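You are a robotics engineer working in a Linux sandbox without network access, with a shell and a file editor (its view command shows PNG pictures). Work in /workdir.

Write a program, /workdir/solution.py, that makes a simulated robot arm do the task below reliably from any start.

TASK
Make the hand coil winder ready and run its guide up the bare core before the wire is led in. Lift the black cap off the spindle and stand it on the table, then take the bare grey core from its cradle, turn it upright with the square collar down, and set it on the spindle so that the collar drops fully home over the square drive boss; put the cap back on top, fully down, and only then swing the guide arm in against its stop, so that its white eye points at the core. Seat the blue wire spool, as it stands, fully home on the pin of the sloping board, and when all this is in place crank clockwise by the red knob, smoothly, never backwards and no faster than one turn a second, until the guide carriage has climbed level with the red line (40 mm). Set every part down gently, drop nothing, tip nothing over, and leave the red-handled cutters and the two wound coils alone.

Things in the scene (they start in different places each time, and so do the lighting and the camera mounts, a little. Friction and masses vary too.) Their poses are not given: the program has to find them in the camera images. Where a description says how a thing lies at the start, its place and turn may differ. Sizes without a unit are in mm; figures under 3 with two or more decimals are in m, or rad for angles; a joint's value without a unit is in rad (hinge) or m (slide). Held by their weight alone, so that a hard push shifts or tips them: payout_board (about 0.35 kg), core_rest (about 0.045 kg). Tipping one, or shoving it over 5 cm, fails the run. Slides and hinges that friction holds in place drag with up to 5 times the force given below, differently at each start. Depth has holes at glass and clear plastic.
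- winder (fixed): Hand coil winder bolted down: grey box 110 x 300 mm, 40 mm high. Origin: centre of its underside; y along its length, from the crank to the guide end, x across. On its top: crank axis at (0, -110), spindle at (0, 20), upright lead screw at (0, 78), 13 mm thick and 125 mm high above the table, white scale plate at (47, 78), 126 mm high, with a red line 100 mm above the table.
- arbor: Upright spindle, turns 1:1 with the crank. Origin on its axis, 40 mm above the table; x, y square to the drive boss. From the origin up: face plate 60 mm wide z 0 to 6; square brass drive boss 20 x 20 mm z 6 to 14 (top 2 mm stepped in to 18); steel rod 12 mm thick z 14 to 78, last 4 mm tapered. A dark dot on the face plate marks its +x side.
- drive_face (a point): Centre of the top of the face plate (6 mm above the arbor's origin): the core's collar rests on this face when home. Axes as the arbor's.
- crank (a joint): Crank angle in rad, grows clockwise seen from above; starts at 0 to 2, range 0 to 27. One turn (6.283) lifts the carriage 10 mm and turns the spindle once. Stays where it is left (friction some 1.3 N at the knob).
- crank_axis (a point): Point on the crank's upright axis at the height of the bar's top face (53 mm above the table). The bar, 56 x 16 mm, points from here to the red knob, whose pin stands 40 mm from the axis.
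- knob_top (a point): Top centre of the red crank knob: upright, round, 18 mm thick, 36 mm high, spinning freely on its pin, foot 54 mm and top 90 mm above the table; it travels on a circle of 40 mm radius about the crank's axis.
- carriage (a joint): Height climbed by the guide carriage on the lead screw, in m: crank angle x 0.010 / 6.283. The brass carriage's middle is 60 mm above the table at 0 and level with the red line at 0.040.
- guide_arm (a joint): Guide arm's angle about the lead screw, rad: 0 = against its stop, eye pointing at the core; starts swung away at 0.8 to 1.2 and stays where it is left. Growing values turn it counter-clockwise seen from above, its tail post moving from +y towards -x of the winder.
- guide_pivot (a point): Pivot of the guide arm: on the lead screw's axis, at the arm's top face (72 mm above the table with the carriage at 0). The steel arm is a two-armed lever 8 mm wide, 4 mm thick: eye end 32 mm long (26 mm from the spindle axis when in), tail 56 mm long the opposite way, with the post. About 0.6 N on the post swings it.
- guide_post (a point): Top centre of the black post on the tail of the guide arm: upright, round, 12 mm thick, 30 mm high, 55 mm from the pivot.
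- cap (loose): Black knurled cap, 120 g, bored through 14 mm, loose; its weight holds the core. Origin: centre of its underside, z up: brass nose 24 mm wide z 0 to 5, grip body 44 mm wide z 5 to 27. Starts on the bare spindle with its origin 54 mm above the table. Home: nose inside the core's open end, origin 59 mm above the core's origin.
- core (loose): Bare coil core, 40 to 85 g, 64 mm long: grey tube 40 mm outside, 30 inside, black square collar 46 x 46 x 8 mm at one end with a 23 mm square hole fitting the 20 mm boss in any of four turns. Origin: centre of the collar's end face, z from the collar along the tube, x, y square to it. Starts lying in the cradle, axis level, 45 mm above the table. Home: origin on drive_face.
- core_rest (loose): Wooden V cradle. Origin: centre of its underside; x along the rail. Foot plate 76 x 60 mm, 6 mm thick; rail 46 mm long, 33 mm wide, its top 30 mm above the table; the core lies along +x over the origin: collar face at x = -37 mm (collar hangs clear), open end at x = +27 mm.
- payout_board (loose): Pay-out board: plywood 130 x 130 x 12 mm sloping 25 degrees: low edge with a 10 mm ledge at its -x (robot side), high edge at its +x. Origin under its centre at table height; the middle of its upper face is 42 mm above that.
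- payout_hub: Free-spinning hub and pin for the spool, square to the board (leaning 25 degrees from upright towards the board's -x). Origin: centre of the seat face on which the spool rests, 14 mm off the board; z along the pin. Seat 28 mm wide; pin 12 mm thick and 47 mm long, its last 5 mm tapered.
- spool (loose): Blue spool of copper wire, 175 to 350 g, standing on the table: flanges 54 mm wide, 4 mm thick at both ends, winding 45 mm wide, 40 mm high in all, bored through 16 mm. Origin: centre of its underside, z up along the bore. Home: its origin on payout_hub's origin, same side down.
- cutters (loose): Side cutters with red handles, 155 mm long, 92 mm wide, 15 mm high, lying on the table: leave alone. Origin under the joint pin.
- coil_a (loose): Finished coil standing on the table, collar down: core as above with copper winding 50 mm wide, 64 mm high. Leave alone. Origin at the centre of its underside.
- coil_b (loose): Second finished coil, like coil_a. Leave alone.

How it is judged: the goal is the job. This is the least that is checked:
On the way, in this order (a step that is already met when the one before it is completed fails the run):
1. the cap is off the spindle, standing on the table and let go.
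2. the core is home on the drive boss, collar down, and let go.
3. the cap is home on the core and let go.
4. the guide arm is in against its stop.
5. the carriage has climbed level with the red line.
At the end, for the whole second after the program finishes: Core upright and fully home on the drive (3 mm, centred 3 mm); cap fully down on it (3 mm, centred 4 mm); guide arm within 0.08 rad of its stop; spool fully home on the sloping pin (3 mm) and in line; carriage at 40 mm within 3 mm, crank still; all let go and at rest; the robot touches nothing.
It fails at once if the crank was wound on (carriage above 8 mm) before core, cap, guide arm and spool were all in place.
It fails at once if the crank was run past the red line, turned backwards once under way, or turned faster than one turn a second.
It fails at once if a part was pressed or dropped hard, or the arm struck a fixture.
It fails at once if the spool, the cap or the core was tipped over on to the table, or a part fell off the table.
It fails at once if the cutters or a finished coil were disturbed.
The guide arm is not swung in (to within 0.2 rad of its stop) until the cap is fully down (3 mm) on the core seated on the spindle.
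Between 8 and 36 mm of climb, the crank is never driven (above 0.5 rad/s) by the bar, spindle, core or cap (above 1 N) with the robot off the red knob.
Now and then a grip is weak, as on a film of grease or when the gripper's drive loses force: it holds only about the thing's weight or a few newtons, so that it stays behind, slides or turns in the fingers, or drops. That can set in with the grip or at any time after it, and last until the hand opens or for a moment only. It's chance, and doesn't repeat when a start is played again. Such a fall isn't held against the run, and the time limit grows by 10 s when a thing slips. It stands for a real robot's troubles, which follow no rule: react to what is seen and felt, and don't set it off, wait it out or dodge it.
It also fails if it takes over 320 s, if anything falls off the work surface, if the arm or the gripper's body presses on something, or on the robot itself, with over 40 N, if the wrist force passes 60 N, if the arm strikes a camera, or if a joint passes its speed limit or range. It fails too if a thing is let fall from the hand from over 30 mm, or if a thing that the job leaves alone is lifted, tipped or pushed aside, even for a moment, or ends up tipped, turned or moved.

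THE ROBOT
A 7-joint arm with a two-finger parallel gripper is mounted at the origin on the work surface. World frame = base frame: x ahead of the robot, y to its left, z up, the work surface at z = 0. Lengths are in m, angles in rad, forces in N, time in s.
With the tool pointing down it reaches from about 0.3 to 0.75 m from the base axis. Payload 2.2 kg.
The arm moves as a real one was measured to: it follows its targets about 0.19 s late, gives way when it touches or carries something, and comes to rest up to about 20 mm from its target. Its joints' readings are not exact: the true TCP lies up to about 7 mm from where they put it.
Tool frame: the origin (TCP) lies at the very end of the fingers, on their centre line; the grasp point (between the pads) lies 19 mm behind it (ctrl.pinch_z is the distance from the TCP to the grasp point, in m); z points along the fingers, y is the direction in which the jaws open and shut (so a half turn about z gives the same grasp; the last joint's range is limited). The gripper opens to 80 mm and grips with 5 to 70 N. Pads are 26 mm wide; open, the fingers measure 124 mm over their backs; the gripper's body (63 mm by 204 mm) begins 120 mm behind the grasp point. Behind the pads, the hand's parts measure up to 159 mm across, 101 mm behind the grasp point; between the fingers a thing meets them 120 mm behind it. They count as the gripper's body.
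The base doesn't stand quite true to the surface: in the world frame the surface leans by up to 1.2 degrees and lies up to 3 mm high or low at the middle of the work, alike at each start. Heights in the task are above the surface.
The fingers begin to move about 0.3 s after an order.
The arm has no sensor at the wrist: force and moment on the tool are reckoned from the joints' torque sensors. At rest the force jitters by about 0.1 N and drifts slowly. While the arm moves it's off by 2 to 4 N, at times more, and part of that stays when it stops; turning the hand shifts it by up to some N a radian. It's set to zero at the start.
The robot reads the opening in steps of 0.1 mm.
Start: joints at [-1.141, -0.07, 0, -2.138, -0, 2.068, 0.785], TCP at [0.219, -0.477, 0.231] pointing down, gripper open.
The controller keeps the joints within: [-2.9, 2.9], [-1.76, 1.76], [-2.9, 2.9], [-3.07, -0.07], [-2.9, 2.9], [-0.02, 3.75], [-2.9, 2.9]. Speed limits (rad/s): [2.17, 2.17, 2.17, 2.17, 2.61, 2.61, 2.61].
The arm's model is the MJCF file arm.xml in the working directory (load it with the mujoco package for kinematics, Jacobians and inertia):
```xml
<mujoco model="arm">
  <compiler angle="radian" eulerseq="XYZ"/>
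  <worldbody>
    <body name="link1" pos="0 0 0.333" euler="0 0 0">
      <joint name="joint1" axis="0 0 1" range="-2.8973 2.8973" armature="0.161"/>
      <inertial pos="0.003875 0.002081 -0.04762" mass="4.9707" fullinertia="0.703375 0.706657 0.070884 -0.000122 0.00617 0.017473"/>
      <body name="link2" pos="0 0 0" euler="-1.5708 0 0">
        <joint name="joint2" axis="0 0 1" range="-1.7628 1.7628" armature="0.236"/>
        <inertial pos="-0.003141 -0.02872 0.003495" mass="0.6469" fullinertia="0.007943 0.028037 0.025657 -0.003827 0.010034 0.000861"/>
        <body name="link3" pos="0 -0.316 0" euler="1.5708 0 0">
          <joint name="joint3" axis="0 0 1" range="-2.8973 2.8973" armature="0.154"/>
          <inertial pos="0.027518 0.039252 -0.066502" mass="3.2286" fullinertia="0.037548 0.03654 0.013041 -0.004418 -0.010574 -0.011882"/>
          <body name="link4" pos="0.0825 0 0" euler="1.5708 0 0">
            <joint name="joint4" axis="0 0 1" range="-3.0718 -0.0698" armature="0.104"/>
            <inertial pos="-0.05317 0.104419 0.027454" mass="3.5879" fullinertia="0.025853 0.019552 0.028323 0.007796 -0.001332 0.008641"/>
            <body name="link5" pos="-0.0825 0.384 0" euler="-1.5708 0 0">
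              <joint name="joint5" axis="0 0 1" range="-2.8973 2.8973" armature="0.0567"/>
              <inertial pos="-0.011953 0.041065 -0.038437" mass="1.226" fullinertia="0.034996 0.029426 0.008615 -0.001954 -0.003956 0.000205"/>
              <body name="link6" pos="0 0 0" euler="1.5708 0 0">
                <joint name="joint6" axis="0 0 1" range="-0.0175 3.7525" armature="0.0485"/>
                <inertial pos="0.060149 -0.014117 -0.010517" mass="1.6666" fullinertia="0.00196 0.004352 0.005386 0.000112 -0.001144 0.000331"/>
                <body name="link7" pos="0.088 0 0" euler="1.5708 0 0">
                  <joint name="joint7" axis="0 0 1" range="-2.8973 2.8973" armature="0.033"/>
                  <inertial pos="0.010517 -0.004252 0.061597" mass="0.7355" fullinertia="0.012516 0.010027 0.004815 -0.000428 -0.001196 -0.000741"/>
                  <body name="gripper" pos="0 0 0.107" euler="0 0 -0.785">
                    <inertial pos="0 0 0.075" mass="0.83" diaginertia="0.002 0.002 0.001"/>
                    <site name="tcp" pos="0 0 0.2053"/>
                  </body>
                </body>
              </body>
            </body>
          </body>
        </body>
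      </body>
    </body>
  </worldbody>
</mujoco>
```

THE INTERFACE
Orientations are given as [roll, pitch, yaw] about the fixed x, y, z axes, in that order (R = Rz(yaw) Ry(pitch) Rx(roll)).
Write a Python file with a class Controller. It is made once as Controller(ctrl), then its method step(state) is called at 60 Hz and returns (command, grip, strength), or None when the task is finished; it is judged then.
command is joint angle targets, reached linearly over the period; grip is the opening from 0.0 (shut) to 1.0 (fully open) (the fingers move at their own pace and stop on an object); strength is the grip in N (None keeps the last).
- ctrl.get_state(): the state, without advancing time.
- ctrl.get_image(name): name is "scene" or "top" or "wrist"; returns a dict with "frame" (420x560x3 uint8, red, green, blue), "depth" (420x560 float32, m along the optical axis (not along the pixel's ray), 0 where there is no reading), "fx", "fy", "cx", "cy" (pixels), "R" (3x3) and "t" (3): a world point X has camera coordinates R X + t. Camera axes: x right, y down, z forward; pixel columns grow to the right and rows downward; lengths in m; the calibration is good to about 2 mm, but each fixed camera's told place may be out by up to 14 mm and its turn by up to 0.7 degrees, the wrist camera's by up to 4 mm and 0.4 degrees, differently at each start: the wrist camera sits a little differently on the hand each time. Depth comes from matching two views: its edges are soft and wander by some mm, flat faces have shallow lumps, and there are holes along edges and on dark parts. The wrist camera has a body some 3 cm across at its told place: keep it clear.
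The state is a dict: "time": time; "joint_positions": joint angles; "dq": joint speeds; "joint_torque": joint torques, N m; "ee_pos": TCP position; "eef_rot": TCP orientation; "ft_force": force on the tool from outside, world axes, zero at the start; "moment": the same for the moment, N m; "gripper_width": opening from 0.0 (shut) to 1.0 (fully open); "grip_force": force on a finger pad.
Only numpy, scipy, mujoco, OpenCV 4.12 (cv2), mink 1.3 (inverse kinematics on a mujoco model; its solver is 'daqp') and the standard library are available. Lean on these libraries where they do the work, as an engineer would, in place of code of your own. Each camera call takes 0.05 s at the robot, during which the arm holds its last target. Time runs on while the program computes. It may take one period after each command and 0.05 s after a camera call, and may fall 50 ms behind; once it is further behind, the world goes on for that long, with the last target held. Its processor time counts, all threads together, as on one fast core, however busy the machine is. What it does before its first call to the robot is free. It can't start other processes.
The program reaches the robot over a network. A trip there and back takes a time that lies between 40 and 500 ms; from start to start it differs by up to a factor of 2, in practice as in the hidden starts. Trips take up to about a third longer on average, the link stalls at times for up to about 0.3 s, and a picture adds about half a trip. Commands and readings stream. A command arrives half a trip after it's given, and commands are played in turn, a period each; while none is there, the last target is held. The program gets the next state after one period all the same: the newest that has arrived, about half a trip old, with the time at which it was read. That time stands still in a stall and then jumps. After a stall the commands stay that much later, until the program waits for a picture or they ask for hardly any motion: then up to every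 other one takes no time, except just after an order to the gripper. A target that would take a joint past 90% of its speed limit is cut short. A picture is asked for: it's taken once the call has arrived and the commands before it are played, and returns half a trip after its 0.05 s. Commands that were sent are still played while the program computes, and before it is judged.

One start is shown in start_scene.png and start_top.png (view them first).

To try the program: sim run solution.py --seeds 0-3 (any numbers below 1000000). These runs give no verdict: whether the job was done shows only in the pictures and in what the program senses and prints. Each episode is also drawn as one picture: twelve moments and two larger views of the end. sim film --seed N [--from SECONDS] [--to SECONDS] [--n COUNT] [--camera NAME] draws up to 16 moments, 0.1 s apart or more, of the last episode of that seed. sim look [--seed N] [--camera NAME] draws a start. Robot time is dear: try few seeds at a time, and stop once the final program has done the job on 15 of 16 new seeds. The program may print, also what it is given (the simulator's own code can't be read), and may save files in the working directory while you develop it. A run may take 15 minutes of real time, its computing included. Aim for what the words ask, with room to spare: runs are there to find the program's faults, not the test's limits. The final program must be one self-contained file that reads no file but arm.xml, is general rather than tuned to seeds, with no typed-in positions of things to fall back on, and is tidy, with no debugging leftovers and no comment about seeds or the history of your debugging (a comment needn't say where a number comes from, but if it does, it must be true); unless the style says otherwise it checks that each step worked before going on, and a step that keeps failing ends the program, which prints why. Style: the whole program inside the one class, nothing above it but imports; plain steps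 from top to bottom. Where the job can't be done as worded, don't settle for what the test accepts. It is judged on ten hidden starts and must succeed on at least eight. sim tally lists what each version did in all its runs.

View /workdir/start_scene.png

View /workdir/start_top.png

```bash
cd /workdir; ls -la; sim --help; sim run --help; sim look --help; sim film --help; nproc; free -g; python -V; python -c "import matplotlib; print(matplotlib.__version__)"; pip list 2>/dev/null
```

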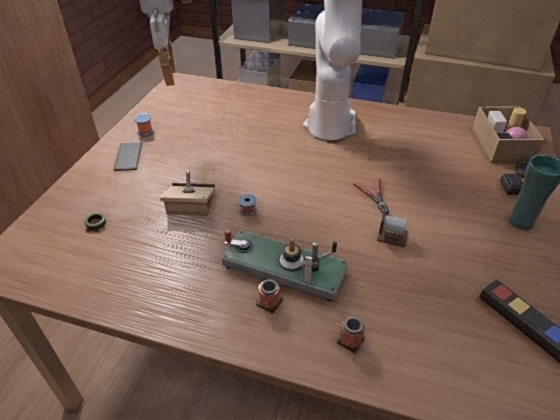

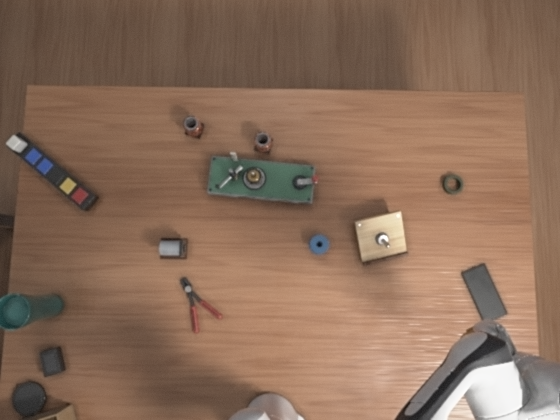

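```text
total 608
drwxr-xr-x  3 agent agent   4096 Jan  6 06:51 .
drwxr-xr-x 23 root  root    4096 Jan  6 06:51 ..
-rw-r--r--  1 agent agent   2537 Jan  1  1970 arm.xml
drwxr-xr-x  2 agent agent   4096 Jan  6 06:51 pics
-rw-r--r--  1 agent agent 319944 Jan  1  1970 start_scene.png
-rw-r--r--  1 agent agent 281074 Jan  1  1970 start_top.png
usage: sim [-h] {run,look,film,tally} ...

positional arguments:
  {run,look,film,tally}

options:
  -h, --help            show this help message and exit
usage: sim run [-h] [--seeds SEEDS] [--film] program

positional arguments:
  program

options:
  -h, --help     show this help message and exit
  --seeds SEEDS
  --film
usage: sim look [-h] [--seed SEED] [--camera CAMERA]

options:
  -h, --help       show this help message and exit
  --seed SEED
  --camera CAMERA
usage: sim film [-h] [--seed SEED] [--from START] [--to STOP] [--n N]
                [--camera CAMERA]

options:
  -h, --help       show this help message and exit
  --seed SEED
  --from START
  --to STOP
  --n N
  --camera CAMERA
4
               total        used        free      shared  buff/cache   available
Mem:               7           0           6           0           0           7
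Swap:              0           0           0
Python 3.13.15
Traceback (most recent call last):
  File "<string>", line 1, in <module>
    import matplotlib; print(matplotlib.__version__)
    ^^^^^^^^^^^^^^^^^
ModuleNotFoundError: No module named 'matplotlib'
```

```bash
cd /workdir; ls pics; for s in 1 2 3 4 5 6 7 8; do sim look --seed $s --camera top; done; sim look --seed 1 --camera wrist; ls pics; sim tally; python -c "import PIL; print(PIL.__version__)"
```

```text
picture: /workdir/pics/look_1.png
picture: /workdir/pics/look_2.png
picture: /workdir/pics/look_3.png
picture: /workdir/pics/look_4.png
picture: /workdir/pics/look_5.png
picture: /workdir/pics/look_6.png
picture: /workdir/pics/look_7.png
picture: /workdir/pics/look_8.png
picture: /workdir/pics/look_9.png
look_1.png
look_2.png
look_3.png
look_4.png
look_5.png
look_6.png
look_7.png
look_8.png
look_9.png
no runs yet
12.3.0
```

```bash
cd /workdir; mkdir -p dev; python -c "
import cv2,numpy as np
ims=[cv2.imread(f'pics/look_{i}.png') for i in range(1,10)]
print([i.shape for i in ims])
ims=[cv2.resize(i,(560,420)) for i in ims]
cv2.imwrite('dev/m.png',np.vstack([np.hstack(ims[i*3:i*3+3]) for i in range(3)]))"
```

View /workdir/dev/m.png

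```text
[(420, 560, 3), (420, 560, 3), (420, 560, 3), (420, 560, 3), (420, 560, 3), (420, 560, 3), (420, 560, 3), (420, 560, 3), (420, 560, 3)]
```

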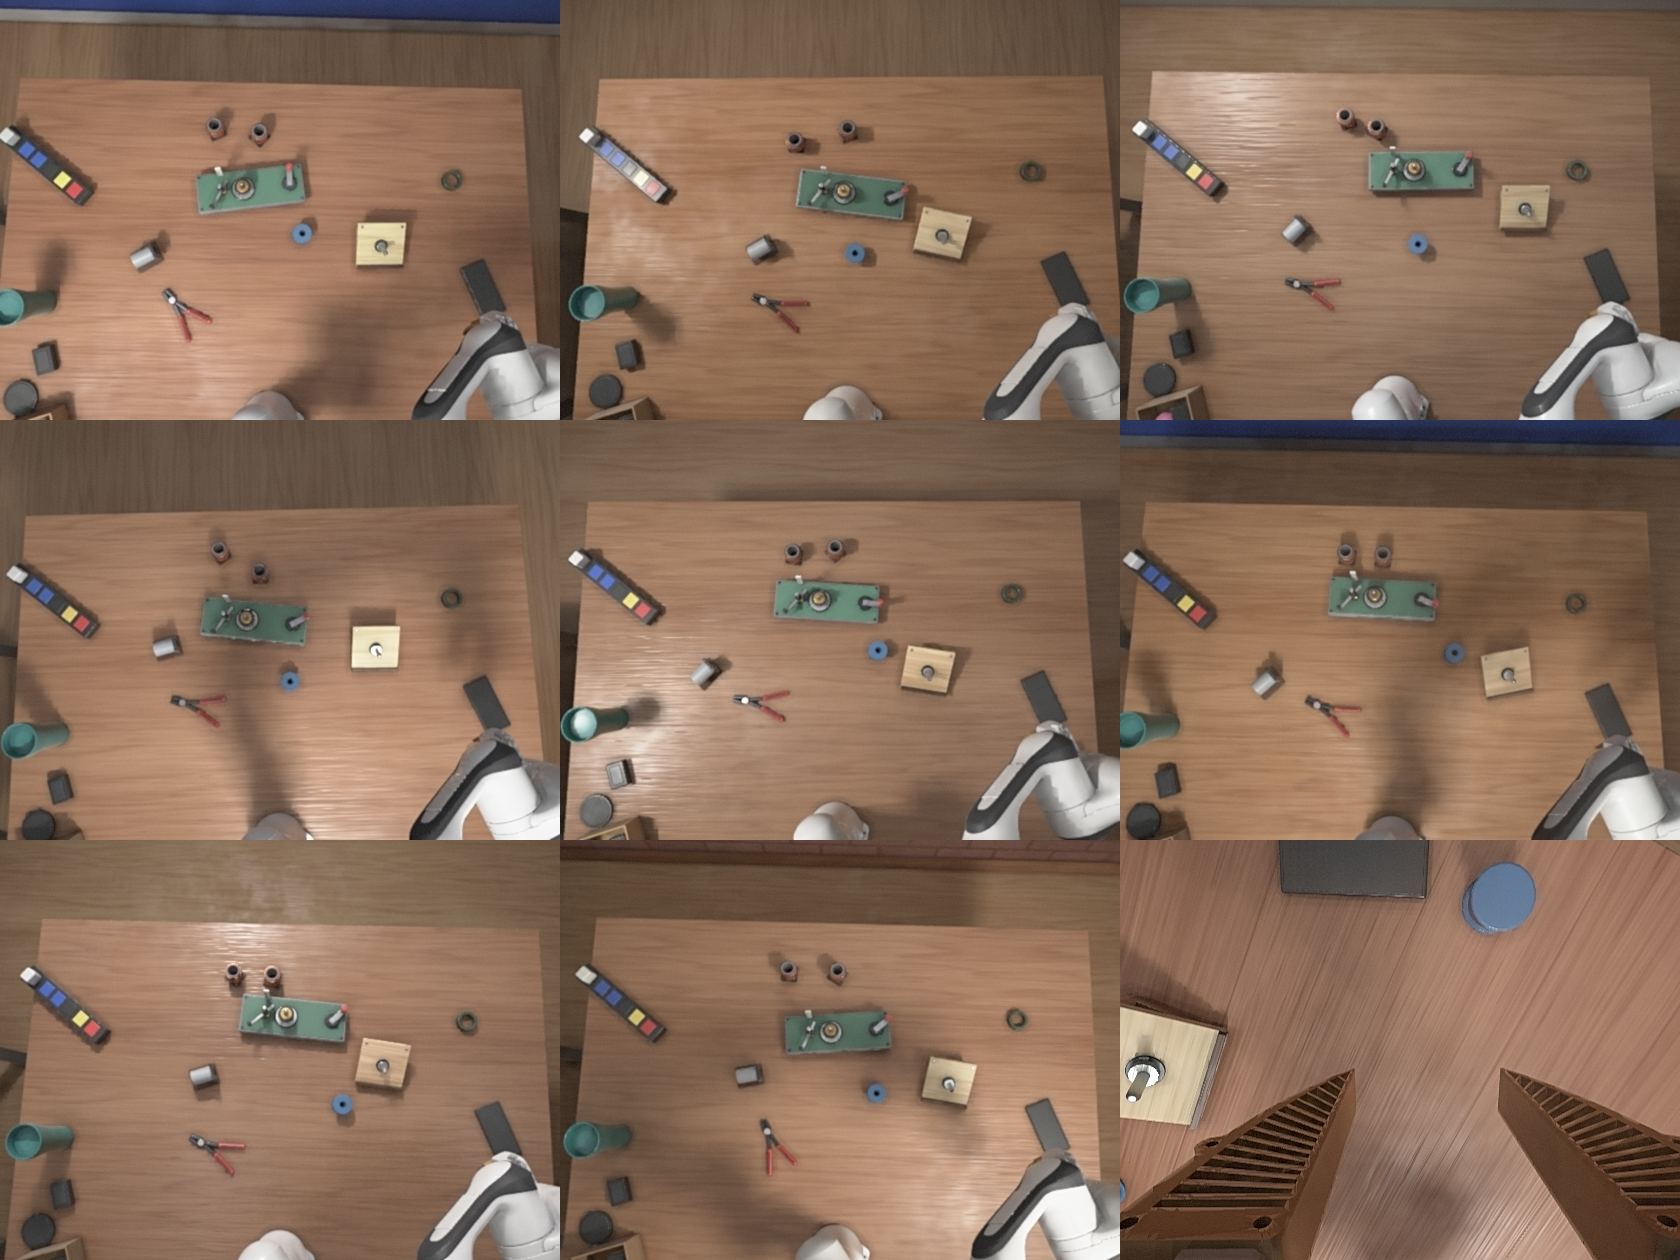

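```bash
cd /workdir; cat > dev/p0.py <<'E'
import numpy as np, pickle, time
class Controller:
    def __init__(s, ctrl):
        s.c=ctrl; s.g=s.job(); print([a for a in dir(ctrl) if not a.startswith('_')], ctrl.pinch_z)
    def step(s, st):
        s.st=st
        return next(s.g,None)
    def job(s):
        q=np.array(s.st['joint_positions']); print(s.st)
        D={'st':s.st,'log':[]}
        for n in ('top','scene','wrist'):
            D[n]=s.c.get_image(n); print(n,s.c.get_state()['time'])
        for i in range(150):
            yield q,0.0,20
            D['log'].append(s.st)
        D['wrist2']=s.c.get_image('wrist')
        for i in range(100):
            yield q,0.5,20
            D['log'].append(s.st)
        D['wrist3']=s.c.get_image('wrist')
        pickle.dump(D,open('/workdir/dev/d0.pkl','wb'))
E
time sim run dev/p0.py --seeds 0; ls dev pics
```

```text
seed 0: ran (7.43 s)
  peaks (forces smoothed over 0.04 s; joint_speed as a share of its limit): {'wrist_N': 0.17, 'joint_speed': 0.01}
  printed:
    ['IKError', 'get_image', 'get_state', 'pinch_z'] 0.0189
    {'time': 0.0, 'joint_positions': array([-1.14100879e+00, -6.44264643e-02,  1.67585809e-05, -2.13738517e+00,
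           -5.22432409e-06,  2.06804364e+00,  7.85016619e-01]), 'dq': array([-2.21563257e-03, -6.07456274e-04, -1.69250484e-03,  3.14715548e-05,
            1.18620571e-03,  2.97587696e-03,  3.00243798e-05]), 'joint_torque': array([-8.33686942e-02, -2.91524258e+01, -1.16723312e-01,  2.29426800e+01,
            5.47702929e-01,  2.45264216e+00,  7.75302405e-03]), 'ee_pos': array([ 0.21865839, -0.47702316,  0.22841434]), 'eef_rot': array([ 3.14158691,  0.00491506, -1.1410062 ]), 'ft_force': array([0., 0., 0.]), 'moment': array([-0.00385106, -0.00249101, -0.0057926 ]), 'grip_force': 0.0, 'gripper_width': 1.000248447204969}
    top 0.275
    scene 0.6667
    wrist 1.0667
seed 0 drawn, picture: /workdir/pics/film_1_0.png
1 run
dev:
d0.pkl
m.png
p0.py

pics:
film_1_0.png
look_1.png
look_2.png
look_3.png
look_4.png
look_5.png
look_6.png
look_7.png
look_8.png
look_9.png

real	0m22.340s
user	0m0.053s
sys	0m0.013s
```

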